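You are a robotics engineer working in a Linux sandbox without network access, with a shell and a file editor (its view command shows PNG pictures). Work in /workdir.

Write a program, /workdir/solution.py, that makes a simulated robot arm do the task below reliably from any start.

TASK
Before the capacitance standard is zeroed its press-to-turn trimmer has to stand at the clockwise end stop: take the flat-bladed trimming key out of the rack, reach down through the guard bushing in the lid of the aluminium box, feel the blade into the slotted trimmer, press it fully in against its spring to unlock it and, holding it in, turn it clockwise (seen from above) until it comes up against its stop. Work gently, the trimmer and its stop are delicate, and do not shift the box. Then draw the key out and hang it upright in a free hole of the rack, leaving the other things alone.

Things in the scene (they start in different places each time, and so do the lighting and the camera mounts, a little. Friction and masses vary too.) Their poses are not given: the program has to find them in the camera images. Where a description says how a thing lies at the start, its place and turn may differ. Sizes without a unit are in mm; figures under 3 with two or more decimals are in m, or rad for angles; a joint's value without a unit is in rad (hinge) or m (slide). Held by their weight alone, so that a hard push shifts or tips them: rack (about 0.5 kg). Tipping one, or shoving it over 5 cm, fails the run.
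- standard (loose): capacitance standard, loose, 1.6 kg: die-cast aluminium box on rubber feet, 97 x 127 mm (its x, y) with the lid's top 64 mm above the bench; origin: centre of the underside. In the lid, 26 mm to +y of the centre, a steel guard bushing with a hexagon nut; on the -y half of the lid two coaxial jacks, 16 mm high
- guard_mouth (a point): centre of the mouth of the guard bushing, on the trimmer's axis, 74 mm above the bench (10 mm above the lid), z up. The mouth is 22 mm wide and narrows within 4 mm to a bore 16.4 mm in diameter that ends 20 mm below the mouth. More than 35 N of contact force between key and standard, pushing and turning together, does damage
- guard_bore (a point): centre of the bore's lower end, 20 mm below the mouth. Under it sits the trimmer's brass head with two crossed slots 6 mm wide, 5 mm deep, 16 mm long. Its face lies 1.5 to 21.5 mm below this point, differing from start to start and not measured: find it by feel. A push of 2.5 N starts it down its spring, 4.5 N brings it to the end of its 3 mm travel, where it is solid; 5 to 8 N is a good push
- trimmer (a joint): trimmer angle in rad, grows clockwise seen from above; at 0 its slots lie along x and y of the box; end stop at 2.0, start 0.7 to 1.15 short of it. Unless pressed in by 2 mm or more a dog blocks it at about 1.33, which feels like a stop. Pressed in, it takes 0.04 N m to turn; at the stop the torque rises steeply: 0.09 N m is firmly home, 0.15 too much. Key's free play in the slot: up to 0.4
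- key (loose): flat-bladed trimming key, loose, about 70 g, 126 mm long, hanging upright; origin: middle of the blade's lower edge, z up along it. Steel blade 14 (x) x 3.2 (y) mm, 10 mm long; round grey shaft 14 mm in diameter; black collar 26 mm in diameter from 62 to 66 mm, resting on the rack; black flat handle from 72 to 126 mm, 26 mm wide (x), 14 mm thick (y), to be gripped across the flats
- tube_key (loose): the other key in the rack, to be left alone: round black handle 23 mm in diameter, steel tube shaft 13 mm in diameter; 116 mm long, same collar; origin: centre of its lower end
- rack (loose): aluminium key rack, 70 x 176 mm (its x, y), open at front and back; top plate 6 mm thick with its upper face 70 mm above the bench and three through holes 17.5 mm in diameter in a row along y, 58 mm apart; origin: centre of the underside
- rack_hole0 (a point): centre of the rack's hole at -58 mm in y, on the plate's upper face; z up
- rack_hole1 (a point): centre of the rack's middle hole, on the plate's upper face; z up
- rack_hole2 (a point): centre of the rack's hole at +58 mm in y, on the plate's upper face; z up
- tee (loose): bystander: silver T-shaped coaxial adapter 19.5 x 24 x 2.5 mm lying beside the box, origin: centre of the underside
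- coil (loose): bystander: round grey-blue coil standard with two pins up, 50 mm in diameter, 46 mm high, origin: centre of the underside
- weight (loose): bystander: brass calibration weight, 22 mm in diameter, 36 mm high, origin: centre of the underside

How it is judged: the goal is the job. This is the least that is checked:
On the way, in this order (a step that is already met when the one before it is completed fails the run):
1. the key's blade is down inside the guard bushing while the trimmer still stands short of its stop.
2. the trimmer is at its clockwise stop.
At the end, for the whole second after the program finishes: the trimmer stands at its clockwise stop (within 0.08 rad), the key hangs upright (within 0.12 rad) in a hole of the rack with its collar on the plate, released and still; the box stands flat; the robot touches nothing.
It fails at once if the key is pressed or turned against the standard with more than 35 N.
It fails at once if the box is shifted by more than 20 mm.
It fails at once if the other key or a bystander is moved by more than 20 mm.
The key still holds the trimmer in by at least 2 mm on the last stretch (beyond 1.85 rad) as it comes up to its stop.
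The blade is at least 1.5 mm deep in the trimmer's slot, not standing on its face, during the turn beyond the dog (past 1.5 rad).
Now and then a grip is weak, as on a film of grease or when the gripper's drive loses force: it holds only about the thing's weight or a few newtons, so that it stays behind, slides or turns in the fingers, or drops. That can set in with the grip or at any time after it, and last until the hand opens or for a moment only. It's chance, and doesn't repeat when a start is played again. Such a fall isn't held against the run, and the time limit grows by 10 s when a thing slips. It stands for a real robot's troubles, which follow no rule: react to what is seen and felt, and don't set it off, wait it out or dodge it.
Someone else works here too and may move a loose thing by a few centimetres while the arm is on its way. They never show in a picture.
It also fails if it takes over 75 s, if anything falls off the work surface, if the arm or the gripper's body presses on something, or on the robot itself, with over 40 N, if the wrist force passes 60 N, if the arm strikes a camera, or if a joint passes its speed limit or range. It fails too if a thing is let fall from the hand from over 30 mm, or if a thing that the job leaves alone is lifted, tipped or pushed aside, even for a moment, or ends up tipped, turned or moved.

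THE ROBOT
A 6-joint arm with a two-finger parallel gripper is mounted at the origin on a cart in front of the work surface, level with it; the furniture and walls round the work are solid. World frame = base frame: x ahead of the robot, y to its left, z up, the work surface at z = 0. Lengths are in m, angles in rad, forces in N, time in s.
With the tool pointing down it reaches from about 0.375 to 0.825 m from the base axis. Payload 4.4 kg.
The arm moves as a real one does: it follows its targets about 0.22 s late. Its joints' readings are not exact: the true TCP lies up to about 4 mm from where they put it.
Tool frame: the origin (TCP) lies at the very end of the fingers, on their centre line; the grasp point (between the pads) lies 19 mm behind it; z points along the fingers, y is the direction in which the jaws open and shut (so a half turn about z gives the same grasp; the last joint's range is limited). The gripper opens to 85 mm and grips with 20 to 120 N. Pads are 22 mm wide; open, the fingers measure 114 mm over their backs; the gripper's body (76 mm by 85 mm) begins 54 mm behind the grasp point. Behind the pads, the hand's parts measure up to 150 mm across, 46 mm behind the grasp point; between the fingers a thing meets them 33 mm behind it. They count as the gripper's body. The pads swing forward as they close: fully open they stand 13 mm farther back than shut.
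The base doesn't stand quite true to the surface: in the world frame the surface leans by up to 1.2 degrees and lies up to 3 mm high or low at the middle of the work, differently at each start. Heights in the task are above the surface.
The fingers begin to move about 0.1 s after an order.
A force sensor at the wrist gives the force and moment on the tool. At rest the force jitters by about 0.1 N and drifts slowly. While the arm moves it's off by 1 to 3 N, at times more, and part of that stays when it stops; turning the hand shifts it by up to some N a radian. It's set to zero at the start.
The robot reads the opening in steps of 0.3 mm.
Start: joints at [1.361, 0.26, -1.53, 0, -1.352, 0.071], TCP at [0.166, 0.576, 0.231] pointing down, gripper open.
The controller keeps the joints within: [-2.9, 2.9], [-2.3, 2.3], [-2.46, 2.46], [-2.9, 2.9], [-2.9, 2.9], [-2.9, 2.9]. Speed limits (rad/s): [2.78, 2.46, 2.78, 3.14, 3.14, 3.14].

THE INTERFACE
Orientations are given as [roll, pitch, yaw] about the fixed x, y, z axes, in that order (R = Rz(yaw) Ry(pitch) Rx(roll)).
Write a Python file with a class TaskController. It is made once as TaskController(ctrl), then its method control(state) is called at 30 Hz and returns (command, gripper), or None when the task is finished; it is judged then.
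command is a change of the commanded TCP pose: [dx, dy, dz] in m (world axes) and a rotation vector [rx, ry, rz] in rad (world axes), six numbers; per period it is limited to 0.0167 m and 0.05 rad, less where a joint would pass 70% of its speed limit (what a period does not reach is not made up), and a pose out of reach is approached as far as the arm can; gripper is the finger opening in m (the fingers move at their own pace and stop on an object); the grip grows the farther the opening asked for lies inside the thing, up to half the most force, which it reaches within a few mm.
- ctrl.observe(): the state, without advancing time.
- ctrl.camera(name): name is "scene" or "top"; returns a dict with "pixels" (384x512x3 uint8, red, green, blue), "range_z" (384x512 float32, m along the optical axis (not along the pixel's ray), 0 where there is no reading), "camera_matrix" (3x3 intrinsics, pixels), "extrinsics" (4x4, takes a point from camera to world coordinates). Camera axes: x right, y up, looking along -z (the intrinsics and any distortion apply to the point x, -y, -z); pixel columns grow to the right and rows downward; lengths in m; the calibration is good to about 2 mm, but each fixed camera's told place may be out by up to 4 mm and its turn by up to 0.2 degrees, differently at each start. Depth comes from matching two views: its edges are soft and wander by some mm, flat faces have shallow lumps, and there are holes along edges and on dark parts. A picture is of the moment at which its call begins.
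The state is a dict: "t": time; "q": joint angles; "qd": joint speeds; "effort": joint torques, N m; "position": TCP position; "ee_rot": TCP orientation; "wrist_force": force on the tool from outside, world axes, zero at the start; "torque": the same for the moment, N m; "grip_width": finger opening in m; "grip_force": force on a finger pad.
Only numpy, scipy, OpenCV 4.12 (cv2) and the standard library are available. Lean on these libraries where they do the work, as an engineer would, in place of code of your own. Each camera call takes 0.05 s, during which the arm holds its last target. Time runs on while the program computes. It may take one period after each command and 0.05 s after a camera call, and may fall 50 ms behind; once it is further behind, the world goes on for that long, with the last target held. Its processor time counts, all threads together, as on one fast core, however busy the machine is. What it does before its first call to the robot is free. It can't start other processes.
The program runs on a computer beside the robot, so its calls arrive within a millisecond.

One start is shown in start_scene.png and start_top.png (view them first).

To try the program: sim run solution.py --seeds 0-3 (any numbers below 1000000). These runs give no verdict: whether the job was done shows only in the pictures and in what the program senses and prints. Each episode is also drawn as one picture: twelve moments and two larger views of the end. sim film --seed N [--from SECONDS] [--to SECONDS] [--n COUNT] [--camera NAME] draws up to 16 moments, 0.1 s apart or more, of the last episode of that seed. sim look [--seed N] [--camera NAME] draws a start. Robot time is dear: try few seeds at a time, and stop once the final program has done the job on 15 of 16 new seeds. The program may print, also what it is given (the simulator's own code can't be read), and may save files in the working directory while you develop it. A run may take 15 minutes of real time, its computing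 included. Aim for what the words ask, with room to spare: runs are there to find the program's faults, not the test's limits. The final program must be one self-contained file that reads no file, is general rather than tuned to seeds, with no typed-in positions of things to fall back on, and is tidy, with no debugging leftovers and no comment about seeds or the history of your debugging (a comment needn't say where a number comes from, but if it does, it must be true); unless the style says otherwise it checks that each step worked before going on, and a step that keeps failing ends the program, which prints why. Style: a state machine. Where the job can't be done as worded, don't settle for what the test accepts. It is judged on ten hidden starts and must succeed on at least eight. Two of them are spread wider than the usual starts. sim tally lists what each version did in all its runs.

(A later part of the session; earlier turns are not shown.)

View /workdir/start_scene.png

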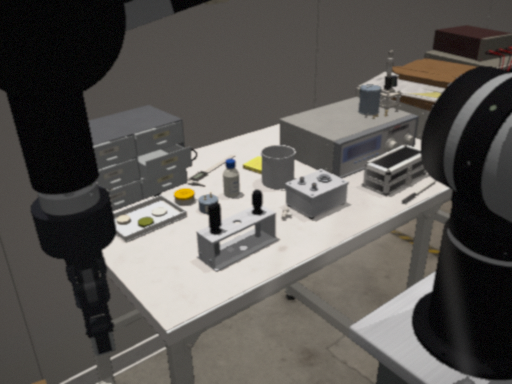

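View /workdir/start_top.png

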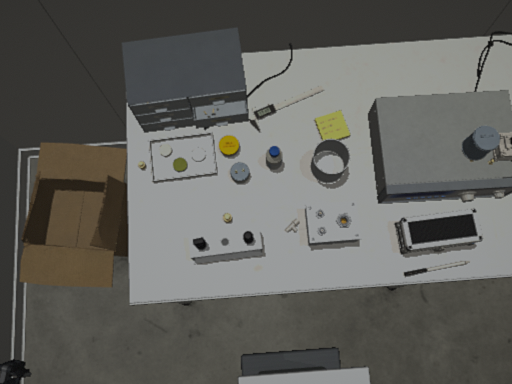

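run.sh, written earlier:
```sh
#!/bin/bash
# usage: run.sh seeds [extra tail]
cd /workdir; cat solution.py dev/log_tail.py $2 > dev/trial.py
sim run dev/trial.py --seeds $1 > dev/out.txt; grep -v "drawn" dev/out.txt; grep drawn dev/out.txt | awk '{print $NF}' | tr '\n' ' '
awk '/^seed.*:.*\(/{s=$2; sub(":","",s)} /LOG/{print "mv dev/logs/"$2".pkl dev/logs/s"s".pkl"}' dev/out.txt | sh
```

```bash
cd /workdir && cat -n solution.py | sed -n 1,480p
```

```bash
cd /workdir && cat -n solution.py | sed -n 480,1000p
```

```bash
cd /workdir && cat dev/faults.py; for f in dev/f_*.py; do echo "# $f"; cat $f; done; cat dev/log_tail.py; cat run.sh dev/run.sh 2>/dev/null; cat dev/sm.py; cat dev/ed.py
```

```text
     1	"""Turn the press-to-turn trimmer of a capacitance standard to its clockwise stop.
     2	
     3	survey -> pick -> lift -> aim_guard -> enter -> find_slot -> press -> turn -> withdraw
     4	       -> aim_rack -> hang -> release, with regrip, lost and regain for a key that slips.
     5	
     6	Positions are in the bench frame: the world frame levelled to the bench as the top camera sees it.
     7	"""
     8	from collections import Counter, deque, namedtuple
     9	from functools import cached_property
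    10	
    11	import cv2
    12	import numpy as np
    13	from scipy import ndimage, optimize
    14	from scipy.spatial.transform import Rotation
    15	from scipy.special import expit
    16	
    17	DT = 1 / 30
    18	UP = np.array([0.0, 0.0, 1.0])
    19	
    20	LID_SIZE, LID_Z = (0.097, 0.127), 0.064
    21	LID_SCREWS = np.array([[x * 0.039, y * 0.0537, 0] for x in (-1, 1) for y in (-1, 1)])
    22	GUARD_Y, MOUTH_Z = 0.026, 0.074
    23	FACE_HIGHEST, FACE_LOWEST = 0.0525, 0.0325
    24	SLOT_DEPTH, TRAVEL = 0.005, 0.003
    25	START_MIN, STOP, HALF_PLAY = 0.85, 2.0, 0.3     # trimmer angles; the blade's play to either side
    26	PLATE_SIZE, PLATE_Z = (0.056, 0.176), 0.070
    27	HOLE_Y, HOLE_R = (-0.058, 0.0, 0.058), 0.00875
    28	COLLAR_Z, KEY_LENGTH = 0.062, 0.126             # above the blade's edge
    29	HANDLE_W, HANDLE_T = 0.026, 0.014
    30	SEATED_Z = PLATE_Z - COLLAR_Z                   # blade of a key that hangs in the rack
    31	KEY_WEIGHT = 0.69
    32	GRIP_Z = 0.088                                  # where the fingertips go on the key
    33	CARRY_Z = 0.12                                  # clears box and rack even if the key slides down
    34	
    35	
    36	class Failure(Exception):
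    37	    """The job cannot go on."""
    38	
    39	
    40	class KeyLost(Exception):
    41	    """The fingers have closed on nothing."""
    42	
    43	
    44	def rot_z(a):
    45	    c, s = np.cos(a), np.sin(a)
    46	    return np.array([[c, -s, 0], [s, c, 0], [0, 0, 1]])
    47	
    48	
    49	def rot_y(a):
    50	    c, s = np.cos(a), np.sin(a)
    51	    return np.array([[c, 0, s], [0, 1, 0], [-s, 0, c]])
    52	
    53	
    54	def nearest(angle, to, period):
    55	    """The angle + k * period that lies nearest to `to`."""
    56	    return to + (angle - to + period / 2) % period - period / 2
    57	
    58	
    59	def limited(v, most):
    60	    return v * min(1.0, most / (np.linalg.norm(v) + 1e-12))
    61	
    62	
    63	def at_height(p, z):
    64	    return np.array([p[0], p[1], z])
    65	
    66	
    67	# ---------------------------------------------------------------------------------- seeing
    68	
    69	class View:
    70	    """The mean of some pictures from one camera, placed in the bench frame."""
    71	
    72	    def __init__(self, frames, bench=np.eye(4), shift=0.0):
    73	        self.frames = frames
    74	        self.K = frames[0]["camera_matrix"]
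    75	        pose = np.linalg.inv(bench) @ frames[0]["extrinsics"]
    76	        self.axes, self.eye = pose[:3, :3], pose[:3, 3] + shift
    77	        self.rgb = sum(f["pixels"].astype(np.float32) for f in frames) / len(frames)
    78	        self.light = np.maximum.reduce(cv2.split(self.rgb))
    79	
    80	    @cached_property
    81	    def depth(self):
    82	        z = np.array([f["range_z"] for f in self.frames])
    83	        count = (z > 0).sum(0)
    84	        z = (z.sum(0) / np.maximum(count, 1)).astype(np.float32)
    85	        z = np.where(count > 0, z, cv2.medianBlur(z, 5))
    86	        return np.where(z > 0, z, np.float32("nan"))
    87	
    88	    @cached_property
    89	    def cloud(self):
    90	        v, u = np.indices(self.depth.shape)
    91	        K, z = self.K, self.depth
    92	        points = np.dstack([(u - K[0, 2]) / K[0, 0] * z, (K[1, 2] - v) / K[1, 1] * z, -z])
    93	        return (points.reshape(-1, 3) @ self.axes.T + self.eye).reshape(points.shape)
    94	
    95	    @cached_property
    96	    def height(self):
    97	        return self.cloud[..., 2].astype(np.float32)
    98	
    99	    def project(self, points):
   100	        p = (points - self.eye) @ self.axes
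   101	        return self.K[:2, 2] + p[..., :2] / p[..., 2:] * [-self.K[0, 0], self.K[1, 1]]
   102	
   103	    def sample(self, image, points, method=cv2.INTER_LINEAR):
   104	        """The image's values where these points appear."""
   105	        uv = self.project(points).astype(np.float32).reshape(len(points), -1, 2)
   106	        values = cv2.remap(image, uv, None, method, borderMode=cv2.BORDER_REPLICATE)
   107	        return values.reshape(points.shape[:-1])
   108	
   109	    def sideways(self, point):
   110	        """The level direction across the line of sight to a point, to the right."""
   111	        side = np.cross(point - self.eye, UP)
   112	        return side / np.linalg.norm(side)
   113	
   114	
   115	class Slab(namedtuple("Slab", "centre yaw size")):
   116	    """A level rectangle: the box's lid or the rack's plate."""
   117	
   118	    def point(self, y):
   119	        return self.centre + rot_z(self.yaw) @ [0, y, 0]
   120	
   121	    def distance(self, points):
   122	        local = (points - self.centre) @ rot_z(self.yaw)
   123	        return np.maximum(abs(local[..., 0]) - self.size[0] / 2,
   124	                          abs(local[..., 1]) - self.size[1] / 2)
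   125	
   126	    def moved(self, step):
   127	        """Shifted by step[:2] millimetres and turned by step[2] / 50 rad."""
   128	        return Slab(self.centre + [step[0] / 1e3, step[1] / 1e3, 0], self.yaw + step[2] / 50,
   129	                    self.size)
   130	
   131	
   132	def grid(centre, half_x, half_y, step):
   133	    x, y = np.meshgrid(np.arange(-half_x, half_x + 1e-9, step),
   134	                       np.arange(-half_y, half_y + 1e-9, step), indexing="ij")
   135	    return np.dstack([x, y, 0 * x]) + centre
   136	
   137	
   138	def climb(score, start):
   139	    """The nearest maximum of a function whose arguments are scaled to steps of about 1."""
   140	    simplex = start + np.vstack([np.zeros(len(start)), np.eye(len(start))])
   141	    best = optimize.minimize(lambda p: -score(p), start, method="Nelder-Mead",
   142	                             options=dict(initial_simplex=simplex, xatol=0.05, fatol=1.0))
   143	    return best.x, -best.fun
   144	
   145	
   146	def find_bench(view):
   147	    """The bench frame: a plane through the points in front of the robot that are near z = 0."""
   148	    p = view.cloud[::3, ::3].reshape(-1, 3)
   149	    p = p[(p[:, 0] > 0.33) & (np.hypot(p[:, 0], p[:, 1]) < 1.0) & (abs(p[:, 2]) < 0.03)]
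   150	    if len(p) < 500:
   151	        raise Failure("the bench is not in the picture")
   152	    terms, inliers = np.c_[p[:, :2], np.ones(len(p))], np.ones(len(p), bool)
   153	    for tolerance in (0.015, 0.008, 0.005, 0.004, 0.004):
   154	        k = np.linalg.lstsq(terms[inliers], p[inliers, 2], rcond=None)[0]
   155	        inliers = abs(terms @ k - p[:, 2]) < tolerance
   156	    bench = np.eye(4)
   157	    bench[:3, :3] = Rotation.from_rotvec([k[1], -k[0], 0]).as_matrix()
   158	    bench[2, 3] = k[2]
   159	    return bench
   160	
   161	
   162	def find_slabs(view, size, z):
   163	    """Light rectangles of this size at this height within the arm's reach, the best first."""
   164	    step = 0.004
   165	    cells = grid([0.56, 0, z], 0.30, 0.56, step)
   166	    height, light = view.sample(view.height, cells), view.sample(view.light, cells)
   167	    bright = light > 0.35 * np.median(light[abs(height) < 0.01])
   168	    handle = (height > 0.087) & (height < 0.15) | np.isnan(height)
   169	    plateau = (((abs(height - z - 0.003) < 0.014) & bright) + 0.5 * handle).astype(np.float32)
   170	    yaws, window, scores = np.arange(0, np.pi, np.pi / 24), grid([0, 0, 0], 0.108, 0.108, step), []
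   171	    for yaw in yaws:
   172	        d = Slab(np.zeros(3), yaw, size).distance(window)
   173	        inside, around = d < -0.002, (d > 0.004) & (d < 0.016)
   174	        kernel = (inside / inside.sum() - around / around.sum()).astype(np.float32)
   175	        scores.append(cv2.filter2D(plateau, -1, kernel, borderType=cv2.BORDER_CONSTANT))
   176	    scores = np.array(scores)
   177	    while scores.max() > 0.55:
   178	        turn, row, column = np.unravel_index(scores.argmax(), scores.shape)
   179	        slab = Slab(cells[row, column], yaws[turn], size)
   180	        scores[:, slab.distance(cells) < 0.01] = 0
   181	        yield fit_outline(view, slab)
   182	
   183	
   184	def fit_outline(view, slab):
   185	    """Lay a slab's edge along the soft step in the height map."""
   186	    cells = grid(slab.centre, 0.11, 0.11, 0.002)
   187	    cells = cells[abs(slab.distance(cells)) < 0.016]
   188	    height = view.sample(view.height, cells)
   189	    cells, level = cells[height < 0.15], np.clip(height[height < 0.15] / slab.centre[2], 0.5, 1)
   190	
   191	    def misfit(p):
   192	        return np.clip(0.85 - (slab.moved(p).distance(cells) - p[3] / 1e3) / 0.025, 0.5, 1) - level
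   193	
   194	    fit = optimize.least_squares(misfit, [0, 0, 0, -4], loss="soft_l1", f_scale=0.05, ftol=1e-4)
   195	    return slab.moved(fit.x)
   196	
   197	
   198	def fit_lid(view, lid):
   199	    """Sharpen the lid's pose on the brass in the bushing and the four screws. None if there is no
   200	    brass."""
   201	    red, blue = view.rgb[..., 0], view.rgb[..., 2]
   202	    yellow, ends = (red - blue) / (red + blue + 20), []
   203	    for end in (lid, lid._replace(yaw=lid.yaw + np.pi)):
   204	        cells = grid(end.point(GUARD_Y) - 0.002 * UP, 0.015, 0.015, 0.001)
   205	        brass = view.sample(yellow, cells)
   206	        ends.append((brass - np.median(brass), cells, end))
   207	    brass, cells, lid = max(ends, key=lambda end: end[0].max())
   208	    if brass.max() < 0.12:
   209	        return None
   210	    weight = np.clip(brass / brass.max() - 0.3, 0, 0.4)
   211	    bore = at_height(np.average(cells.reshape(-1, 3), 0, weight.ravel()), LID_Z)
   212	    lid = lid._replace(centre=lid.centre + bore - lid.point(GUARD_Y))
   213	    spots = cv2.morphologyEx(np.log(view.light + 15), cv2.MORPH_BLACKHAT, np.ones((5, 5)))
   214	    spots = cv2.GaussianBlur(spots, (0, 0), 0.8)
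   215	
   216	    def match(p):
   217	        trial = lid.moved(p)
   218	        screws = view.sample(spots, LID_SCREWS @ rot_z(trial.yaw).T + trial.centre, cv2.INTER_CUBIC)
   219	        return np.minimum(screws, 0.25).sum() - 0.01 * np.sum(((trial.point(GUARD_Y) - bore) * 1e3) ** 2)
   220	
   221	    return lid.moved(climb(match, np.zeros(3))[0])
   222	
   223	
   224	def ring(radius, *heights):
   225	    a = np.arange(20) * np.pi / 10
   226	    return np.vstack([np.c_[radius * np.cos(a), radius * np.sin(a), 0 * a + z] for z in heights])
   227	
   228	
   229	def bevelled_block(width, thickness, bottom, top, bevel):
   230	    corners = np.array([[x, y, z] for x in (-1, 1) for y in (-1, 1) for z in (-1, 1)])
   231	    half = np.array([width, thickness, top - bottom]) / 2
   232	    return np.vstack([corners * (half - bevel * (1 - axis)) for axis in np.eye(3)]) \
   233	        + (top + bottom) / 2 * UP
   234	
   235	
   236	# The black parts of the two keys as convex pieces, from the underside of the collar up.
   237	FLAT_KEY = [ring(0.013, 0, 0.004), ring(0.011, 0.004, 0.012),
   238	            bevelled_block(HANDLE_W, HANDLE_T, 0.010, 0.064, 0.0018)]
   239	TUBE_KEY = [ring(0.013, 0, 0.004), ring(0.007, 0.004, 0.012),
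   240	            np.vstack([ring(0.006, 0.010, 0.054), ring(0.0115, 0.018, 0.046)])]
   241	
   242	
   243	class Silhouette:
   244	    """How black each pixel around a point is, from 0 to 1, to compare a key's outline with."""
   245	
   246	    def __init__(self, view, centre, half, blur):
   247	        self.view, self.blur = view, blur
   248	        u, v = np.round(view.project(centre)).astype(int)
   249	        rows, columns = view.light.shape
   250	        window = np.s_[np.clip(v - half, 0, rows - 2):np.clip(v + half + 1, 2, rows),
   251	                       np.clip(u - half, 0, columns - 2):np.clip(u + half + 1, 2, columns)]
   252	        light = view.light[window]
   253	        low, high = np.percentile(light, [3, 85])
   254	        core = light <= low + 0.22 * (high - low)
   255	        self.black = np.median(light[core])
   256	        zone = ndimage.binary_dilation(core, iterations=round(4 * blur))
   257	        behind = light[tuple(ndimage.distance_transform_edt(zone, return_indices=True)[1])]
   258	        cover = zone * np.clip((behind - light) / np.maximum(behind - self.black, 10), 0, 1)
   259	        cover[ndimage.binary_erosion(core)] = 1
   260	        self.cover = cover.ravel()
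   261	        self.pixels = np.mgrid[window][::-1].reshape(2, -1).T.astype(float)
   262	
   263	    def misfit(self, parts, rotation, origin):
   264	        outside = np.inf
   265	        for part in parts:
   266	            uv = self.view.project(part @ rotation.T + origin)
   267	            hull = uv[cv2.convexHull(uv.astype(np.float32), returnPoints=False)[:, 0]]
   268	            edges = np.roll(hull, -1, 0) - hull
   269	            normals = edges[:, ::-1] * [1, -1] / (np.hypot(*edges.T)[:, None] + 1e-12)
   270	            distance = normals @ self.pixels.T - (hull * normals).sum(1)[:, None]
   271	            outside = np.minimum(outside, distance.max(0))
   272	        return expit(-(outside + 0.4) / self.blur) - self.cover
   273	
   274	
   275	HungKey = namedtuple("HungKey", "flatness collar yaw scene_shift black")
   276	
   277	
   278	def find_hung_key(top, scene, hole):
   279	    """The key in a hole of the rack, or None. Also tells how far the two cameras disagree."""
   280	    handle = hole + 0.035 * UP
   281	    spot = grid(handle, 0.004, 0.004, 0.002)
   282	    plate = np.percentile(top.sample(top.light, grid(hole, 0.024, 0.024, 0.004)), 85)
   283	    height, dark = top.sample(top.height, spot), top.sample(top.light, spot) < 0.55 * plate
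   284	    if np.mean((height > 0.088) & (height < 0.15) | np.isnan(height) & dark) < 0.5:
   285	        return None
   286	    above, aside = Silhouette(top, handle, 12, 0.27), Silhouette(scene, handle, 22, 0.5)
   287	
   288	    def misfit(p, parts):
   289	        turn = rot_z(p[4] / 10)
   290	        return np.r_[above.misfit(parts, turn, hole + [p[0] / 1e3, p[1] / 1e3, 0]),
   291	                     aside.misfit(parts, turn, hole + scene.axes[:, :2] @ p[2:4] / 1e3)]
   292	
   293	    def fit(parts, start):
   294	        return optimize.least_squares(misfit, start, args=(parts,), ftol=3e-3, max_nfev=15)
   295	
   296	    tube = fit(TUBE_KEY, np.zeros(5))
   297	    flat = fit(FLAT_KEY, min((np.r_[tube.x[:4], yaw] for yaw in np.arange(8) * 10 * np.pi / 8),
   298	                             key=lambda p: np.sum(misfit(p, FLAT_KEY) ** 2)))
   299	    p = (flat if flat.cost < tube.cost else tube).x
   300	    collar = hole + [p[0] / 1e3, p[1] / 1e3, 0]
   301	    shift = scene.axes[:, :2] @ ((collar - hole) @ scene.axes[:, :2] - p[2:4] / 1e3)
   302	    return HungKey(tube.cost - flat.cost, collar, p[4] / 10, shift, aside.black)
   303	
   304	
   305	def fit_rack(top, plate, keys):
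   306	    """Sharpen the plate's pose on the keys that hang in it and the rims of its empty holes."""
   307	    hung = [i for i, key in enumerate(keys) if key]
   308	    if len(hung) > 1:
   309	        first, last = keys[hung[0]].collar, keys[hung[-1]].collar
   310	        plate = plate._replace(yaw=np.arctan2(first[0] - last[0], last[1] - first[1]))
   311	        return plate._replace(centre=plate.centre + first - plate.point(HOLE_Y[hung[0]]))
   312	    image, rim = np.log(top.light + 15), ring(1.0, 0)
   313	
   314	    def match(p):
   315	        trial, score = plate.moved(p), 0.0
   316	        for y, key in zip(HOLE_Y, keys):
   317	            if key:
   318	                score -= 0.05 * np.sum(((trial.point(y) - key.collar) * 1e3) ** 2)
   319	            else:
   320	                inner, outer = (top.sample(image, trial.point(y) + r * rim, cv2.INTER_CUBIC)
   321	                                for r in (HOLE_R - 0.0015, HOLE_R + 0.0015))
   322	                score += np.sqrt(abs(outer - inner)).mean() * 3
   323	        return score
   324	
   325	    return plate.moved(max((climb(match, np.array([0.0, 0.0, turn])) for turn in (-2, 0, 2)),
   326	                           key=lambda result: result[1])[0])
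   327	
   328	
   329	class Watch:
   330	    """Tells from the scene camera's depth whether a thing is still where it was surveyed."""
   331	
   332	    def __init__(self, scene, slab, share, hole=None):
   333	        body = (slab.distance(scene.cloud) < 0.006) & (scene.height > 0.015) & (scene.height < 0.08)
   334	        if hole is not None:            # the key comes and goes
   335	            body &= abs((scene.cloud - hole) @ scene.sideways(hole)) > 0.02
   336	        self.share = share              # of the pixels, beyond what their soft edges account for
   337	        self.pixels = ndimage.binary_erosion(body)
   338	        self.depth, self.low = scene.depth[self.pixels], scene.height[self.pixels] < 0.05
   339	
   340	    def moved(self, scene):
   341	        """Has it left a gap, or have its lower walls, which the key never hides, come nearer?"""
   342	        change = scene.depth[self.pixels] - self.depth
   343	        changed = (change > 0.02) | (self.low & (change < -0.015) & (change > -0.06))
   344	        return changed.sum() > self.share * len(change)
   345	
   346	
   347	def key_stands_at(scene, collar, black, lean=0.0):
   348	    """Is there a handle above this point? Glare can grey it and depth has holes on it, so either
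   349	    sign will do."""
   350	    side = scene.sideways(collar)
   351	    axis = collar + np.linspace(0.008, 0.058, 11)[:, None] * (UP + lean * side)
   352	    strip = axis[:, None] + np.array([-0.003, 0, 0.003])[:, None] * side
   353	    behind = scene.sample(scene.depth, strip) - (scene.eye - strip) @ scene.axes[:, 2]
   354	    return np.mean((scene.sample(scene.light, strip) < black + 25) | (abs(behind + 0.005) < 0.03)) > 0.8
   355	
   356	
   357	def sight_key(scene, tip, black, bare=0.052):
   358	    """Look for the edges of the collar and of `bare` metres of shaft on a key thought to stand
   359	    with its blade at `tip`. Returns how far its tip is off sideways and upward and how much it
   360	    leans sideways, or None."""
   361	    ray = tip + COLLAR_Z * UP - scene.eye
   362	    side, slope = scene.sideways(tip), -ray[2] / np.hypot(*ray[:2])
   363	    # The outline in millimetres about the collar, with weighted outward normals.
   364	    z, a = -np.linspace(8, bare * 1e3, 20), np.arcsin(np.linspace(-1, 1, 21))
   365	    outline = np.vstack([np.c_[0 * z - 7, z], np.c_[0 * z + 7, z],
   366	                         np.c_[12 * np.sin(a), 1 - 12 * slope * np.cos(a)]])
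   367	    rim = np.c_[slope * np.sin(a), -np.cos(a)]
   368	    normals = np.vstack([np.tile([-0.3 / len(z), 0], (len(z), 1)),
   369	                         np.tile([0.3 / len(z), 0], (len(z), 1)),
   370	                         0.4 / len(a) * rim / np.hypot(*rim.T)[:, None]])
   371	    s, h = np.meshgrid(np.arange(-45, 46), np.arange(-100, 31))
   372	    plane = tip + COLLAR_Z * UP + (s[..., None] * side + h[..., None] * UP) / 1e3
   373	    patch = scene.sample(scene.light, plane, cv2.INTER_CUBIC)
   374	    edges = np.array(np.gradient(cv2.GaussianBlur(patch, (0, 0), 0.7))[::-1])
   375	    edges /= np.sqrt(5 ** 2 + (edges ** 2).sum(0))
   376	    # Away from where it is expected the collar must be black; there, glare may have greyed it.
   377	    plausible = np.clip((black + 32 - cv2.blur(patch, (9, 3))) / 16, 0, 1)
   378	    plausible[(abs(h - 3) <= 4) & (abs(s) <= 4)] = 1
   379	
   380	    def placed(lean, points=outline):
   381	        return (points + [0, 30]) @ rot_z(lean)[:2, :2] + [45, 70]
   382	
   383	    def match(p, part):
   384	        at = (placed(p[2] / 40) + p[:2])[part].T[::-1]
   385	        return sum(ndimage.map_coordinates(e, at, order=1) @ n
   386	                   for e, n in zip(edges, normals[part].T))
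   387	
   388	    def best(part, leans):
   389	        coarse = []
   390	        for lean in leans:
   391	            at = np.round(placed(lean)[part]).astype(int)
   392	            scores = sum(edges[0, v - 40:v + 25, u - 20:u + 21] * n[0]
   393	                         + edges[1, v - 40:v + 25, u - 20:u + 21] * n[1]
   394	                         for (u, v), n in zip(at, normals[part]))
   395	            u, v = np.round(placed(lean, np.array([0, 3]))).astype(int)
   396	            scores = scores * plausible[v - 40:v + 25, u - 20:u + 21]
   397	            v, u = np.unravel_index(scores.argmax(), scores.shape)
   398	            coarse.append((scores.max(), u - 20, v - 40, lean * 40))
   399	        return np.array(max(coarse)[1:], float)
   400	
   401	    whole, collar = slice(None), slice(2 * len(z), None)
   402	    p, score = climb(lambda p: match(p, whole) - 0.004 * min(p[2] ** 2, 2.0),
   403	                     best(whole, np.arange(-0.24, 0.25, 0.06)))
   404	    if score < 0.68:                    # a grey shaft on grey: go by the collar alone
   405	        p, score = climb(lambda p: match(np.r_[p, 0], collar), best(collar, [0])[:2])
   406	        if score < 0.7 * 0.4:
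   407	            return None
   408	        p = np.r_[p, 0]
   409	    lean = p[2] / 40
   410	    neck = placed(lean, np.array([[0, 3]])) + p[:2]
   411	    if ndimage.map_coordinates(plausible, neck.T[::-1], order=1)[0] < 0.5:
   412	        return None
   413	    return p[0] / 1e3 - (COLLAR_Z - 0.03) * np.sin(lean), p[1] / 1e3, lean
   414	
   415	
   416	# ---------------------------------------------------------------------------------- moving
   417	
   418	class Arm:
   419	    """Drives a working point, the key's blade or else the fingertips, and reads the forces on it.
   420	
   421	    The working frame is rot_z(yaw) @ rot_y(pitch), z up when the tool points down, y across the
   422	    jaws. A key can only shift and swivel in the plane of the pads, so `reach` (from TCP to
   423	    working point) and `slant` (of the key against the tool) describe it fully. `error` is what the
   424	    top camera adds to the arm's own idea of its position."""
   425	
   426	    FLIP = np.diag([1.0, -1.0, -1.0])
   427	    SENSOR = 0.18                       # wrist sensor behind the TCP
   428	    JOINT_AXES = np.array([[0, 0, 1], [0, 1, 0], [0, -1, 0], [0, 0, 1], [0, -1, 0], [0, 0, 1.0]])
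   429	    LINKS = np.array([[0, 0, 0], [0, 0.0211, 0.3451], [0, 0, 0.3758], [0, 0, 0], [0, 0, 0.5142],
   430	                      [0, -0.0638, 0], [0, 0, 0.3652]])
   431	    FRICTION = np.array([20.5, 34.6, 27.0, 6.3, 6.3, 0.0])              # N m
   432	    STIFFNESS = np.array([6500.0, 7500.0, 4200.0, 1250.0, 1250.0, 360.0])   # N m / rad
   433	
   434	    def __init__(self, state, bench):
   435	        self.bench = bench
   436	        self.sent = state["position"].copy(), Rotation.from_euler("xyz", state["ee_rot"])
   437	        self.reach, self.slant, self.error = np.zeros(3), 0.0, np.zeros(3)
   438	        self.wrenches, self.zero = deque(maxlen=10), np.zeros(6)
   439	        self.goal_yaw, self.goal_pitch = state["ee_rot"][2], 0.0
   440	        self.sense(state)
   441	        self.goal = self.tip.copy()
   442	        self.opening = state["grip_width"]
   443	        self.last_tool, self.velocity = self.tool_goal(), np.zeros(6)
   444	        self.wish, self.windup, self.parked = np.zeros(3), np.zeros(6), False
   445	
   446	    def sense(self, state):
   447	        self.state = state
   448	        level = self.bench[:3, :3]
   449	        self.tcp = (state["position"] - self.bench[:3, 3]) @ level
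   450	        self.axes = level.T @ Rotation.from_euler("xyz", state["ee_rot"]).as_matrix() @ self.FLIP
   451	        self.yaw = nearest(np.arctan2(-self.axes[0, 1], self.axes[1, 1]), self.goal_yaw, 2 * np.pi)
   452	        self.wrenches.append(np.r_[state["wrist_force"] @ level, state["torque"] @ level])
   453	
   454	    @property
   455	    def tip(self):
   456	        return self.tcp + self.axes @ self.reach + self.error
   457	
   458	    @property
   459	    def width(self):
   460	        return self.state["grip_width"]
   461	
   462	    def tool_goal(self):
   463	        axes = rot_z(self.goal_yaw) @ rot_y(self.goal_pitch - self.slant)
   464	        return self.goal - self.error - axes @ self.reach, axes
   465	
   466	    def rebase(self, reach, slant=0.0, error=None):
   467	        """Change the working point without moving the arm."""
   468	        tcp, axes = self.tool_goal()
   469	        self.goal_pitch += slant - self.slant
   470	        self.reach, self.slant = np.array(reach, float), slant
   471	        self.error = self.error if error is None else error
   472	        self.goal = tcp + axes @ self.reach + self.error
   473	
   474	    def tare(self):
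   475	        self.zero = np.mean(self.wrenches, 0)
   476	
   477	    def wrench(self, samples):
   478	        return np.mean(list(self.wrenches)[-samples:], 0) - self.zero
   479	
   480	    @property
```

```text
   480	    @property
   481	    def push(self):
   482	        """Upward force on the tool."""
   483	        return self.wrench(2)[2]
   484	
   485	    @property
   486	    def side_force(self):
   487	        """Level force on the working point, from the moments, which are far less noisy."""
   488	        w, lever = self.wrench(2), self.axes @ (self.reach - self.SENSOR * UP)
   489	        return np.array([w[4] + lever[0] * w[2], lever[1] * w[2] - w[3], 0]) / lever[2]
   490	
   491	    @property
   492	    def twist(self):
   493	        """Moment that resists a clockwise turn."""
   494	        return self.wrench(4)[5]
   495	
   496	    def jacobian(self):
   497	        turns = Rotation.from_rotvec(self.JOINT_AXES * self.state["q"][:, None]).as_matrix()
   498	        frame, point, axes, points = np.eye(3), np.zeros(3), [], []
   499	        for link, axis, turn in zip(self.LINKS, self.JOINT_AXES, turns):
   500	            point = point + frame @ link
   501	            axes.append(frame @ axis)
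   502	            points.append(point)
   503	            frame = frame @ turn
   504	        return np.c_[np.cross(axes, point + frame @ self.LINKS[-1] - np.array(points)), axes].T
   505	
   506	    def slack(self):
   507	        """The joints have strong dry friction: after a reversal they break free one by one and
   508	        the tool lurches sideways. This lead on the target winds each standing joint up to the
   509	        edge of sliding in the direction in which it is wanted. While the arm is parked it unwinds
   510	        them instead, so that none but the last one stirs."""
   511	        q, force, jacobian = self.state["q"], self.state["wrist_force"], self.jacobian()
   512	        wanted = np.linalg.lstsq(jacobian, self.velocity + np.r_[self.wish, 0, 0, 0], rcond=1e-3)[0]
   513	        sign = np.sign(wanted) * (abs(wanted) > 5e-4 + 0.004 * abs(wanted[5]))
   514	        sign *= (abs(self.state["qd"]) < 0.02) & (not self.parked)
   515	        forearm = 37.6 * np.sin(q[1] - q[2])
   516	        gravity = np.array([0, -77.0 * np.sin(q[1]) - forearm, forearm, -1.4, 0, 0])
   517	        friction = self.state["effort"] - gravity + force @ jacobian[:3]
   518	        lead = sign * np.clip(1.05 * self.FRICTION - sign * friction, 0, 2.3 * self.FRICTION)
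   519	        if self.parked:
   520	            lead = -0.7 * friction.clip(-self.FRICTION, self.FRICTION)
   521	        lead /= self.STIFFNESS
   522	        # In firm contact the drives' own integrators are off, so this one stands in for them.
   523	        self.windup = (self.windup + lead * DT / 0.25) * (sign != 0) * (np.linalg.norm(force) > 5.5)
   524	        self.windup = self.windup.clip(-0.015, 0.015)
   525	        return jacobian @ (lead + self.windup)
   526	
   527	    def command(self):
   528	        level, (tcp, axes) = self.bench[:3, :3], self.tool_goal()
   529	        turned = Rotation.from_matrix(axes @ self.last_tool[1].T).as_rotvec()
   530	        self.velocity += 0.4 * (np.r_[level @ (tcp - self.last_tool[0]), level @ turned] / DT
   531	                                - self.velocity)
   532	        self.last_tool = tcp, axes
   533	        lead, self.wish = self.slack(), np.zeros(3)
   534	        target = Rotation.from_rotvec(lead[3:]) * Rotation.from_matrix(level @ axes @ self.FLIP)
   535	        shift = limited(level @ tcp + self.bench[:3, 3] + lead[:3] - self.sent[0], 0.016)
   536	        turn = limited((target * self.sent[1].inv()).as_rotvec(), 0.048)
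   537	        self.sent = self.sent[0] + shift, Rotation.from_rotvec(turn) * self.sent[1]
   538	        return np.r_[shift, turn], self.opening
   539	
   540	    # The motions below are generators that yield once per control period.
   541	
   542	    def wait(self, seconds):
   543	        for _ in range(round(seconds / DT)):
   544	            yield
   545	
   546	    def settle(self, within=0.0016):
   547	        for _ in range(round(1.2 / DT)):
   548	            off = np.linalg.norm((self.tip - self.goal) * [1, 1, 0.5])
   549	            if off < within and abs(self.state["qd"]).max() < 0.015:
   550	                return
   551	            yield
   552	
   553	    def move(self, *points, yaw=None, bow=0.0, speed=0.35, rate=1.35):
   554	        """Minimum-jerk legs through the points with rounded corners. During the middle leg the
   555	        hand turns and comes upright, and the path bulges by the vector `bow`."""
   556	        middle = (len(points) - 1) // 2
   557	        start = np.r_[self.goal, self.goal_yaw, self.goal_pitch]
   558	        legs = np.c_[np.diff(np.vstack([self.goal, *points]), axis=0), np.zeros((len(points), 2))]
   559	        legs[middle, 3:] = (0 if yaw is None else yaw - start[3]), -start[4]
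   560	        distance, angle = np.linalg.norm(legs[:, :3], axis=1), np.linalg.norm(legs[:, 3:], axis=1)
   561	        spans = np.maximum.reduce([1.875 * distance / speed, 1.875 * angle / rate,
   562	                                   2.4 * np.sqrt(distance) + 0.1])
   563	        overlaps = 0.35 * np.minimum(spans[:-1], spans[1:])
   564	        begins = np.r_[0, np.cumsum(spans[:-1] - overlaps)]
   565	        for t in np.arange(DT, begins[-1] + spans[-1] + DT, DT):
   566	            u = np.clip((t - begins) / spans, 0, 1)
   567	            done = u ** 3 * (10 - 15 * u + 6 * u * u)
   568	            pose = start + done @ legs
   569	            self.goal = pose[:3] + bow * 4 * done[middle] * (1 - done[middle])
   570	            self.goal_yaw, self.goal_pitch = pose[3:]
   571	            yield
   572	
   573	    def travel(self, point, clearance, yaw, around=None):
   574	        """Up to the clearance height, across and down, giving the point `around` a berth."""
   575	        z, line, bow = max(clearance, point[2]), at_height(point - self.goal, 0), 0.0
   576	        if around is not None and line @ line > 1e-4:
   577	            along = (around - self.goal) @ line / (line @ line)
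   578	            left = np.cross(UP, line) / np.linalg.norm(line)
   579	            aside = (around - self.goal) @ left
   580	            if 0.1 < along < 0.9 and abs(aside) < 0.045:
   581	                bow = -np.copysign(0.045 - abs(aside), aside) / (4 * along * (1 - along)) * left
   582	        yield from self.move(at_height(self.goal, max(z, self.goal[2])), at_height(point, z), point,
   583	                             yaw=yaw, bow=bow)
   584	        yield from self.settle()
   585	
   586	    def lean(self, direction, seconds):
   587	        """Take up the joints' slack for a move in this direction."""
   588	        for _ in range(round(seconds / DT)):
   589	            self.wish = 0.01 * direction
   590	            yield
   591	
   592	    def feed(self, speed, give_way=True):
   593	        """One period of vertical motion. If a hole's wall pushes on the key, aim for the hole's
   594	        middle, about a millimetre from that wall."""
   595	        self.goal = self.goal + speed * DT * UP
   596	        force = self.side_force
   597	        if give_way and np.linalg.norm(force) > 0.35:
   598	            away = force / np.linalg.norm(force)
   599	            step = at_height(self.tip + 0.0011 * away - self.goal, 0) @ away
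   600	            self.goal = self.goal + away * np.clip(step, 0, 0.008 * DT)
   601	            self.wish = 0.002 * away
   602	
   603	    def halt(self, above=0.0):
   604	        """Drop the lead that the target has on the arm in z."""
   605	        self.goal = at_height(self.goal, self.tip[2] + above)
   606	        self.last_tool, self.velocity = self.tool_goal(), np.zeros(6)
   607	
   608	
   609	# ---------------------------------------------------------------------------------- the job
   610	
   611	class TaskController:
   612	    """A state machine. Each state is a generator that yields once per control period and returns
   613	    the name of the next state."""
   614	
   615	    MOST_VISITS = 6
   616	    # Where to try after missing a hole: first along the line of sight, which is seen worst.
   617	    SEARCH = [(0, 0, 0), (0, 1, 0), (0, -1, 0), (1, 0, 0), (-1, 0, 0)]
   618	
   619	    def __init__(self, ctrl):
   620	        self.ctrl, self.arm = ctrl, None
   621	        self.home = None                # where the hand hides nothing from the cameras
   622	        self.scene_shift = None         # brings the scene camera into line with the top camera
   623	        self.scene_eye = None
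   624	        self.black = None               # the handles' brightness in the scene camera
   625	        self.box = self.box_watch = self.rack = self.rack_watch = None
   626	        self.key = self.hole = self.other_key = None
   627	        self.confirmed = False          # two surveys running have found the key in the same place
   628	        self.site = "rack"              # the hole that the key was last in: "rack" or "guard"
   629	        self.holding = self.at_stop = False
   630	        self.slid = 0.0                 # how far the key has moved up in the fingers
   631	        self.distrust = False           # this grip has shown itself weak
   632	        self.search_from = START_MIN - HALF_PLAY - 0.12     # blade angle short of any slot
   633	        self.zero_yaw = None            # the hand's yaw at blade angle 0
   634	        self.face = self.floor = None   # blade heights at which the spring begins to give
   635	        self.misses = Counter()
   636	        self.visits, self.trouble = Counter(), "no cause noted"
   637	        self.name, self.task = "survey", self.survey()
   638	
   639	    def control(self, state):
   640	        if self.arm:
   641	            self.arm.sense(state)
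   642	        try:
   643	            while self.name != "done":
   644	                try:
   645	                    if self.holding and self.arm.width < HANDLE_T / 2:
   646	                        raise KeyLost
   647	                    next(self.task)
   648	                    return self.arm.command()
   649	                except StopIteration as end:
   650	                    self.switch(end.value)
   651	                except KeyLost:
   652	                    self.holding = False
   653	                    self.switch(self.retry("lost", "the key left the fingers"))
   654	            print("Done: the trimmer is at its stop and the key hangs in the rack.")
   655	        except Failure as failure:
   656	            print(f"Giving up in state '{self.name}': {failure}.")
   657	        return None
   658	
   659	    def switch(self, name):
   660	        self.visits[name] += 1
   661	        if self.visits[name] > self.MOST_VISITS:
   662	            raise Failure(f"'{name}' keeps failing ({self.trouble})")
   663	        self.arm.parked = name == "turn"
   664	        self.name, self.task = name, None if name == "done" else getattr(self, name)()
   665	
   666	    def retry(self, name, trouble):
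   667	        print(f"{self.arm.state['t']:.1f} s, {self.name}: {trouble}")
   668	        self.trouble = trouble
   669	        return name
   670	
   671	    # ---- looking
   672	
   673	    def top_view(self):
   674	        return View([self.ctrl.camera("top") for _ in range(3)], self.arm.bench)
   675	
   676	    def scene_view(self):
   677	        shift = 0.0 if self.scene_shift is None else self.scene_shift
   678	        return View([self.ctrl.camera("scene")], self.arm.bench, shift)
   679	
   680	    def locate_box(self, top, scene):
   681	        for outline in find_slabs(top, LID_SIZE, LID_Z):
   682	            lid = fit_lid(top, outline)
   683	            if lid:
   684	                self.box, self.box_watch = lid, Watch(scene, lid, 0.045)
   685	                return True
   686	        return False
   687	
   688	    def locate_rack(self, top, scene):
   689	        """Find the rack, what hangs in it, and the hole for the flat key."""
   690	        for plate in find_slabs(top, PLATE_SIZE, PLATE_Z):
   691	            keys = [find_hung_key(top, scene, plate.point(y)) for y in HOLE_Y]
   692	            hung = sorted((key for key in keys if key), key=lambda key: key.flatness)
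   693	            if len(hung) == 2 or (len(hung) == 1 and hung[0].flatness < 0):
   694	                break
   695	        else:
   696	            return False
   697	        self.rack = fit_rack(top, plate, keys)
   698	        self.other_key, self.key = hung[0].collar, hung[1] if len(hung) == 2 else None
   699	        # An empty hole's place is known best next to the tube key.
   700	        self.hole = self.key.collar if self.key else min(
   701	            (self.rack.point(y) for y, key in zip(HOLE_Y, keys) if not key),
   702	            key=lambda hole: np.linalg.norm(hole - self.other_key))
   703	        self.rack_watch = Watch(scene, self.rack, 0.11, self.hole)
   704	        if self.scene_shift is None:
   705	            self.scene_shift = np.mean([key.scene_shift for key in hung], 0)
   706	            self.black = max(key.black for key in hung)
   707	        return True
   708	
   709	    def look_again(self, slab, swing, locate):
   710	        """Swing the arm, key in hand, out of the top camera's way and find a thing anew."""
   711	        bearing = np.arctan2(slab.centre[1], slab.centre[0]) + swing
   712	        yield from self.arm.travel(rot_z(bearing) @ [0.49, 0, 0.15], 0.15, self.arm.goal_yaw)
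   713	        return locate(self.top_view(), self.scene_view())
   714	
   715	    def broadside(self, point):
   716	        """The yaw at which the scene camera sees a held key's flats."""
   717	        ray = point - self.scene_eye
   718	        return self.comfortable(np.arctan2(ray[0], -ray[1]), point)
   719	
   720	    @staticmethod
   721	    def comfortable(yaw, point):
   722	        """Of the two yaws that give the same grasp, the one with room for a clockwise turn."""
   723	        return nearest(yaw, np.arctan2(point[1], point[0]) + 1.1, np.pi)
   724	
   725	    def correct_hold(self, side, across, up, lean):
   726	        """Correct the working point by where the scene camera sees the key in the fingers.
   727	        True if the key has shifted in them."""
   728	        arm = self.arm
   729	        if abs(across) < 0.0035 and abs(up) < 0.0045 and abs(lean) < 0.04:
   730	            arm.rebase(arm.reach, arm.slant, arm.error + 0.7 * (across + 0.015 * lean) * side)
   731	            return False
   732	        flats = rot_z(arm.yaw)[:, 0]
   733	        facing = flats @ side
   734	        arm.rebase(arm.reach + (across / facing * flats + up * UP) @ arm.axes,
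   735	                   arm.slant + lean / facing)
   736	        self.slid += up
   737	        return True
   738	
   739	    def hover(self, mouth, yaw, watch):
   740	        """Bring the blade over a hole. False if the thing with the hole has been moved."""
   741	        arm = self.arm
   742	        yield from arm.travel(mouth + 0.035 * UP, CARRY_Z, yaw, around=self.other_key)
   743	        for _ in range(3):
   744	            scene = self.scene_view()
   745	            if watch.moved(scene):
   746	                return False
   747	            seen = sight_key(scene, arm.tip, self.black)
   748	            if seen is None:            # then feel the way down from here
   749	                break
   750	            shifted = self.correct_hold(scene.sideways(arm.tip), *seen)
   751	            yield from arm.move(mouth + (0.025 if shifted else 0.009) * UP, speed=0.08)
   752	            yield from arm.settle()
   753	            if not shifted:
   754	                break
   755	        arm.tare()
   756	        return True
   757	
   758	    def key_in_guard(self, scene):
   759	        """The height of the blade of a key that stands in the bushing, or None."""
   760	        tip = at_height(self.box.point(GUARD_Y), (FACE_HIGHEST + FACE_LOWEST) / 2)
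   761	        seen = sight_key(scene, tip, self.black, bare=0.02)
   762	        if seen is None:
   763	            return None
   764	        across, up, lean = seen
   765	        collar = tip + (across + COLLAR_Z * lean) * scene.sideways(tip) + (COLLAR_Z + up) * UP
   766	        if not key_stands_at(scene, collar, self.black, lean):
   767	            return None
   768	        return np.clip(tip[2] + up, FACE_LOWEST - SLOT_DEPTH, FACE_HIGHEST)
   769	
   770	    # ---- feeling
   771	
   772	    def feel_offset(self, size):
   773	        """Close the jaws until one pad nudges the key; the wrist's moment tells which. Returns
   774	        where the key stood and how far the nudge has shifted it."""
   775	        arm = self.arm
   776	        while arm.state["grip_force"] < 0.02 and arm.width > size + 0.001:
   777	            speed = 0.045 if arm.opening > size + 0.017 else 0.015
   778	            arm.opening = max(arm.opening - speed * DT, size + 0.0004)
   779	            yield
   780	        middle, gap, before = arm.tip, arm.width, np.mean(list(arm.wrenches)[:-1], 0)
   781	        arm.opening = gap + 0.004
   782	        yield from arm.wait(3 * DT)
   783	        moment = (arm.wrench(4) + arm.zero - before)[3:] @ arm.axes[:, 0]
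   784	        towards, offset = np.sign(moment) * arm.axes[:, 1], max(gap - size, 0) / 2
   785	        return middle + offset * towards, -min((gap - arm.width) / 2 + 0.0003, offset, 0.0017) * towards
   786	
   787	    def close(self, tip_z):
   788	        """Grip a key whose blade is at this height, with the joints ready to lift it."""
   789	        arm = self.arm
   790	        arm.tare()
   791	        arm.zero[2] -= KEY_WEIGHT
   792	        while arm.opening > 0:
   793	            arm.opening = max(arm.opening - (0.1 if arm.opening > 0.026 else 0.04) * DT, 0.0)
   794	            yield from arm.lean(UP, DT)
   795	        yield from arm.lean(UP, 0.15)
   796	        self.holding = abs(arm.width - HANDLE_T) < 0.003
   797	        self.slid, self.distrust = 0.0, False
   798	        if self.holding:
   799	            arm.rebase((tip_z - arm.tip[2]) * UP)
   800	        else:
   801	            yield from self.let_go(0.044)
   802	        return self.holding
   803	
   804	    def let_go(self, opening):
   805	        self.holding, self.arm.opening = False, opening
   806	        yield from self.arm.wait(0.4)
   807	        self.arm.rebase(np.zeros(3))
   808	
   809	    def draw_out(self, rim_z, unless=lambda: False):
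   810	        """Raise the blade clear of a hole, giving way to its wall."""
   811	        arm, speed, start = self.arm, 0.004, self.arm.tip[2]
   812	        while arm.goal[2] < rim_z + 0.02 and not unless():
   813	            speed = min(speed + 0.07 * DT, 0.05)
   814	            if arm.push < -15:
   815	                raise Failure("the key is jammed")
   816	            arm.feed(speed, give_way=start + 0.003 < arm.tip[2] < rim_z)
   817	            yield
   818	
   819	    def take_out(self, rim_z):
   820	        """Draw the key out to carry it. False if the grip proves weak: the arm is then ready to
   821	        put it back."""
   822	        arm = self.arm
   823	        yield from self.draw_out(rim_z, unless=lambda: self.weak_drive)
   824	        if not self.weak_drive:
   825	            seen = sight_key(self.scene_view(), arm.tip, self.black)
   826	            if seen is None or seen[1] > -0.005:
   827	                return True
   828	            arm.rebase(arm.reach + seen[1] * UP @ arm.axes, arm.slant)
   829	        self.distrust = True
   830	        yield from arm.wait(0.3)
   831	        yield from arm.lean(-UP, 0.5)
   832	        return False
   833	
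   834	    def drift(self):
   835	        """Let the zero of the push follow the sensor while the key touches nothing."""
   836	        arm = self.arm
   837	        if abs(arm.push) < 0.9 and np.linalg.norm(arm.side_force) < 0.35:
   838	            arm.zero[2] += 0.06 * arm.push
   839	
   840	    @property
   841	    def blade_angle(self):
   842	        """The blade's angle on the trimmer's scale."""
   843	        return self.zero_yaw - self.arm.yaw
   844	
   845	    @property
   846	    def weak_drive(self):
   847	        return self.arm.state["grip_force"] < 48
   848	
   849	    # ---- states
   850	
   851	    def survey(self):
   852	        if self.arm is None:
   853	            frames = [self.ctrl.camera("top") for _ in range(3)]
   854	            self.arm = Arm(self.ctrl.observe(), find_bench(View(frames)))
   855	            self.home, top = self.arm.goal.copy(), View(frames, self.arm.bench)
   856	        else:
   857	            yield from self.arm.travel(self.home, 0.2, self.comfortable(self.arm.yaw, self.home))
   858	            top = self.top_view()
   859	        scene, before = self.scene_view(), self.key
   860	        self.scene_eye = scene.eye
   861	        if not self.locate_rack(top, scene):
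   862	            return self.retry("survey", "the rack with the tube key is not to be seen")
   863	        if not self.locate_box(top, scene):
   864	            return self.retry("survey", "the box is not to be seen")
   865	        if self.key:
   866	            self.confirmed = bool(before) and np.linalg.norm(before.collar - self.hole) < 0.004
   867	            return "done" if self.at_stop else "pick"
   868	        if self.key_in_guard(scene) is not None:
   869	            self.site = "guard"
   870	            return "regain"
   871	        return self.retry("survey", "the key is neither in the rack nor in the bushing")
   872	
   873	    def pick(self):
   874	        """Centre the fingers on the handle by feel, across its edges and then across its flats,
   875	        so that the key turns about the wrist's own axis; then grip it."""
   876	        arm, key = self.arm, self.key
   877	        grasp = at_height(key.collar, SEATED_Z + GRIP_Z)
   878	        yaw = self.comfortable(key.yaw, grasp)
   879	        crowded = np.linalg.norm(self.other_key - key.collar) < 0.08
   880	        arm.opening = 0.050 if crowded else 0.060
   881	        yield from arm.travel(at_height(grasp, SEATED_Z + KEY_LENGTH + 0.018), 0.17, yaw - np.pi / 2)
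   882	        scene = self.scene_view()
   883	        if self.rack_watch.moved(scene) or not (
   884	                self.confirmed or key_stands_at(scene, key.collar, self.black)):
   885	            return self.retry("survey", "the rack or the key has been moved")
   886	        yield from arm.move(grasp, speed=0.1)
   887	        yield from arm.settle()
   888	        stood, nudged = yield from self.feel_offset(HANDLE_W)
   889	        arm.opening = 0.052
   890	        yield from arm.wait(0.1)
   891	        yield from arm.move(at_height(stood + nudged, grasp[2]), yaw=yaw)
   892	        arm.opening = 0.044
   893	        yield from arm.settle()
   894	        stood, _ = yield from self.feel_offset(HANDLE_T)
   895	        stood += arm.axes[:, 0] * ((arm.goal - stood) @ arm.axes[:, 0])
   896	        yield from arm.move(at_height(stood, grasp[2]), speed=0.015)
   897	        yield from arm.settle(0.0007)
   898	        arm.rebase(np.zeros(3), error=arm.error + at_height(key.collar + nudged - stood, 0))
   899	        self.site = "rack"
   900	        if not (yield from self.close(SEATED_Z)):
   901	            return self.retry("survey", "the fingers did not close on the handle's flats")
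   902	        return "lift"
   903	
   904	    def lift(self):
   905	        if (yield from self.take_out(PLATE_Z)):
   906	            return "aim_guard"
   907	        return self.retry("hang", "the grip is weak")
   908	
   909	    def aim_guard(self):
   910	        mouth = at_height(self.box.point(GUARD_Y), MOUTH_Z)
   911	        yaw = nearest(self.box.yaw - self.search_from, self.broadside(mouth), np.pi / 2)
   912	        self.zero_yaw = yaw + self.search_from
   913	        aside = 0.004 * rot_z(yaw) @ self.SEARCH[self.misses["guard"] % len(self.SEARCH)]
   914	        if (yield from self.hover(mouth + aside, yaw, self.box_watch)):
   915	            return "enter"
   916	        self.misses["guard"] = 0
   917	        yield from self.look_again(self.box, 0.55, self.locate_box)
   918	        return self.retry("aim_guard", "the box has been moved")
   919	
   920	    def enter(self):
   921	        """Go down the bushing until the blade rests lightly on the trimmer's spring."""
   922	        arm, heights, stalled = self.arm, deque(maxlen=3), 0.0
   923	        while arm.tip[2] > FACE_HIGHEST + 0.005:
   924	            blocked = arm.push > min(1.7 + np.linalg.norm(arm.side_force), 4.0)
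   925	            if blocked:
   926	                arm.halt()
   927	                stalled += DT
   928	            if arm.push > 14 or stalled > 0.7:
   929	                arm.halt(0.002)
   930	                yield from self.draw_out(MOUTH_Z)
   931	                self.misses["guard"] += 1
   932	                return self.retry("aim_guard", "the blade missed the bushing")
   933	            self.drift()
   934	            arm.feed(0.0 if blocked else -0.008)
   935	            yield
   936	        self.site = "guard"
   937	        # A weak grip slides before the spring gives, but it is relieved of the key's weight.
   938	        while not heights or arm.push < (0.9 if self.weak_drive else
   939	                                         1.6 + 0.3 * np.linalg.norm(arm.side_force)):
   940	            if arm.tip[2] < FACE_LOWEST - SLOT_DEPTH - 0.005:
   941	                return self.retry("regrip", "no trimmer felt: the key slides in the fingers")
   942	            heights.append(arm.tip[2])
   943	            self.drift()
   944	            arm.feed(-0.007)
   945	            yield
   946	        self.face = np.mean(heights)
   947	        arm.halt(self.face - 0.0017 - arm.tip[2])
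   948	        yield from arm.wait(0.25)
   949	        if self.distrust or self.weak_drive or abs(self.slid) > 0.006 or abs(arm.slant) > 0.05:
   950	            return self.retry("regrip", "the grip is weak or has slipped")
   951	        return "find_slot" if arm.push > 1.2 else "enter"
   952	
   953	    def find_slot(self):
   954	        """Turn on the trimmer's face until the spring snaps a slot up around the blade."""
   955	        arm = self.arm
   956	        resting = arm.wrench(4)[2]
   957	        while arm.push > min(resting / 2, 1.5):
   958	            if arm.twist > 0.035:
   959	                self.floor = self.face
   960	                arm.goal_yaw = arm.yaw + 0.12
   961	                return "press"
   962	            if self.blade_angle > self.search_from + np.pi / 2 + 0.1 or arm.state["q"][5] > 2.7:
   963	                yield from self.draw_out(MOUTH_Z)
   964	                return self.retry("aim_guard", "no slot found")
   965	            arm.goal_yaw -= 0.4 * DT
   966	            yield
   967	        self.floor = self.face - SLOT_DEPTH
   968	        return "press"
   969	
   970	    def press(self):
   971	        """Go on to the solid end of the spring's travel. The arm is stiff, so the speed at which
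   972	        it arrives there sets the push."""
   973	        arm, solid = self.arm, self.floor - TRAVEL
   974	        while arm.push < 9.0:
   975	            if arm.tip[2] < solid + 0.0008 and arm.push > max(5.2, arm.wrench(10)[2] + 0.7):
   976	                break
   977	            if arm.tip[2] < solid - 0.003 or self.weak_drive:
   978	                return self.retry("regrip", "the push does not build up: the grip is weak")
   979	            self.drift()
   980	            speed = np.interp(arm.goal[2] - solid, [0.0002, 0.003], [0.0014, 0.005])
   981	            arm.feed(-speed, give_way=False)
   982	            yield
   983	        self.floor = arm.tip[2] + TRAVEL
   984	        arm.halt()
   985	        return "turn"
   986	
   987	    def turn(self):
   988	        """Turn clockwise, watching the push, until the moment rises steeply."""
   989	        arm = self.arm
   990	        yield from arm.wait(0.1)
   991	        # The sensor's zero shifts as the hand turns, so the rise is taken over the running moment.
   992	        start, running = self.blade_angle, deque([max(arm.twist, -0.01) + 0.052] * 10, maxlen=45)
   993	        while True:
   994	            # The blade meets the stop at this angle, or a quarter turn on in the other slot.
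   995	            angle = self.zero_yaw - arm.goal_yaw
   996	            stop = max(nearest(STOP + HALF_PLAY, angle + 0.5, np.pi / 2), STOP + HALF_PLAY)
   997	            if self.weak_drive or arm.push < 3.9:
   998	                yield from self.unwind()
   999	                return self.retry("press", "the push has faded")
  1000	            if arm.twist > np.median(running) + 0.036:
```

```text


# dev only: fault injection
_ctl=TaskController.control
def _control(s, st):
    f=getattr(s,'F',None)
    if f is None: f=s.F=dict(on=False,used=False,op=.0136,t=None,last=None)
    if s.name!=f['last']: f['last']=s.name; f['t']=st['t']
    real=st['grip_force']; age=st['t']-f['t']
    if WEAK and not f['used'] and s.holding and WEAK[0](s,age): f['on']=f['used']=True; print('   FAULT on %.1f'%st['t'])
    if f['on'] and WEAK[2] and st['grip_width']>.007: st=dict(st,grip_force=58.)
    if OTHER: OTHER(s,f,age)
    r=_ctl(s,st)
    if f['on'] and r is not None:
        if r[1]>.015: f['on']=False; print('   FAULT off %.1f'%st['t'])
        elif st['grip_width']<.0128 or (real==0 and f.setdefault('z',0)>12): pass
        else:
            f['z']=f.get('z',0)+1 if real==0 else 0
            f['op']+=np.clip(real-WEAK[1],-2,12)*7e-6; r=(r[0],f['op'])
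    return r
TaskController.control=_control
def _moved(s,f,age):
    if s.name=='lift' and not f.get('a'):
        f['a']=1; s.box=s.box.moved([25,-15,5]); s.box_watch.depth=s.box_watch.depth-.03
    if s.name=='turn' and not f.get('b'):
        f['b']=1; s.hole=s.hole+[.02,.02,0]; s.rack_watch.depth=s.rack_watch.depth-.03
def _miss(s,f,age):
    if s.name=='lift' and not f.get('a'): f['a']=1; s.box=s.box.moved([5.5,-4.5,0])
    if s.name=='turn' and not f.get('b'): f['b']=1; s.hole=s.hole+[.0024,-.0018,0]
# dev/f_A.py
WEAK=(lambda s,a:s.name=="lift",.15,True);OTHER=None
# dev/f_B.py
WEAK=(lambda s,a:s.name=="aim_guard" and a>.5,.6,False);OTHER=None
# dev/f_C.py
WEAK=(lambda s,a:s.name=="enter" and a>2,1.5,True);OTHER=None
# dev/f_D.py
WEAK=(lambda s,a:s.name=="turn" and s.blade_angle>1.75,1.0,False);OTHER=None
# dev/f_E.py
WEAK=(lambda s,a:s.name=="withdraw",.15,True);OTHER=None
# dev/f_F.py
WEAK=(lambda s,a:s.name=="aim_rack" and a>.5,.6,False);OTHER=None
# dev/f_G.py
WEAK=None;OTHER=_moved
# dev/f_H.py
WEAK=None;OTHER=_miss
# dev/f_drop.py


def _fault(s, st, r):
    """dev only: let the key slide out part of the way through the first carry"""
    if s.name=='aim_guard' and not hasattr(s,'t0'): s.t0=st['t']; s.dl=[1.0,1.3,1.6,2.2][int(s.tag[1:])%4]
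    if hasattr(s,'t0') and s.t0+s.dl<st['t']<s.t0+s.dl+.45: return r[0],0.0146
    return r
TaskController.fault=_fault
# dev/f_stop.py

_sv=TaskController.survey
def _survey(s):
    first=s.arm is None
    r=yield from _sv(s)
    if not first: yield; raise Failure('sample taken')
    return r
TaskController.survey=_survey


import pickle as _pk
_Base = TaskController
class TaskController(_Base):
    def __init__(s, c):
        super().__init__(c); s.log=[]; s.pics=[]; s.lastn=None; s.tag=None; s.lastdump=0
        cam=c.camera
        class W:
            def camera(_, n):
                f=cam(n); s.pics.append((s.name,n,s.arm.state['t'] if s.arm else 0,s.arm.tip if s.arm else None,f)); return f
            def observe(_): return c.observe()
        s.ctrl=W(); s.npic=0
    def fault(s, st, r): return r
    def control(s, st):
        r=super().control(st); a=s.arm
        if a is None: return r
        if s.tag is None:
            s.tag='r%d'%(abs(a.bench[2,3])*1e7); print('LOG',s.tag); s.f=open('/workdir/dev/logs/%s.pkl'%s.tag,'wb'); _pk.dump(('B',a.bench),s.f)
        if r is not None: r=s.fault(st,r)
        s.log.append(dict(st,ph=s.name,cmd=np.r_[a.goal,a.goal_yaw],act=np.r_[a.tip,a.yaw],push=a.push,side=a.side_force,twist=a.twist,op=a.opening,err=a.error.copy(),reach=a.reach.copy(),slant=a.slant,ang=s.blade_angle if s.zero_yaw is not None else 0,face=s.face,floor=s.floor))
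        if r is None or len(s.log)>=10:
            _pk.dump(('L',s.log),s.f); s.log=[]
            for p in s.pics: _pk.dump(('P',p),s.f)
            s.pics=[]; s.f.flush()
        return r
_sk=sight_key
def sight_key(*a,**k):
    r=_sk(*a,**k); print('   sight',None if r is None else '%.1f %.1f %.3f'%(r[0]*1e3,r[1]*1e3,r[2])); return r
#!/bin/bash
# usage: run.sh seeds [extra tail]
cd /workdir; cat solution.py dev/log_tail.py $2 > dev/trial.py
sim run dev/trial.py --seeds $1 > dev/out.txt; grep -v "drawn" dev/out.txt; grep drawn dev/out.txt | awk '{print $NF}' | tr '\n' ' '
awk '/^seed.*:.*\(/{s=$2; sub(":","",s)} /LOG/{print "mv dev/logs/"$2".pkl dev/logs/s"s".pkl"}' dev/out.txt | sh
from lg import *
for n in sys.argv[1:]:
    B,L,P=read(n); A=lambda ph,f:np.array([f(l) for l in L if l['ph']==ph] or [np.nan])
    seq=[];last=None
    for l in L:
        if l['ph']!=last: seq.append('%s@%.1f'%(l['ph'],l['t'])); last=l['ph']
    print(n,' '.join(seq))
    sd=lambda l:np.linalg.norm(l['side']); T=[l for l in L if l['ph']=='turn']
    if T:
        k=int(np.argmax([l['twist'] for l in T])); ps=[l['push'] for l in T[5:k]] or [0]
        print('    push %.1f..%.1f twist run %.3f peak %.3f at %.2f; depth past floor %.1f face %.1f; side lift %.1f enter %.1f turn %.1f wd %.1f hang %.1f; push enter %.1f hang %.1f; err'%(min(ps),max(ps),np.median([l['twist'] for l in T]),T[k]['twist'],T[k]['ang'],(T[k]['floor']-T[k]['act'][2])*1e3,T[k]['face']*1e3,*[A(p,sd).max() for p in('lift','enter','turn','withdraw','hang')],A('enter',lambda l:l['push']).max(),A('release',lambda l:l['push']).max()),(T[0]['err'][:2]*1e3).round(1),'bore-guard', 'min gf %.0f'%min(l['grip_force'] for l in L if l['ph'] in('lift','aim_guard','enter','press','turn','withdraw','aim_rack','hang')))
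s=open('/workdir/solution.py').read()
def rep(a,b):
    global s
    assert s.count(a)==1,(s.count(a),a); s=s.replace(a,b)
def between(a,b,new):
    global s
    i=s.index(a); j=s.index(b,i) if b else len(s); s=s[:i]+new+s[j:]
def save(): open('/workdir/solution.py','w').write(s)
```

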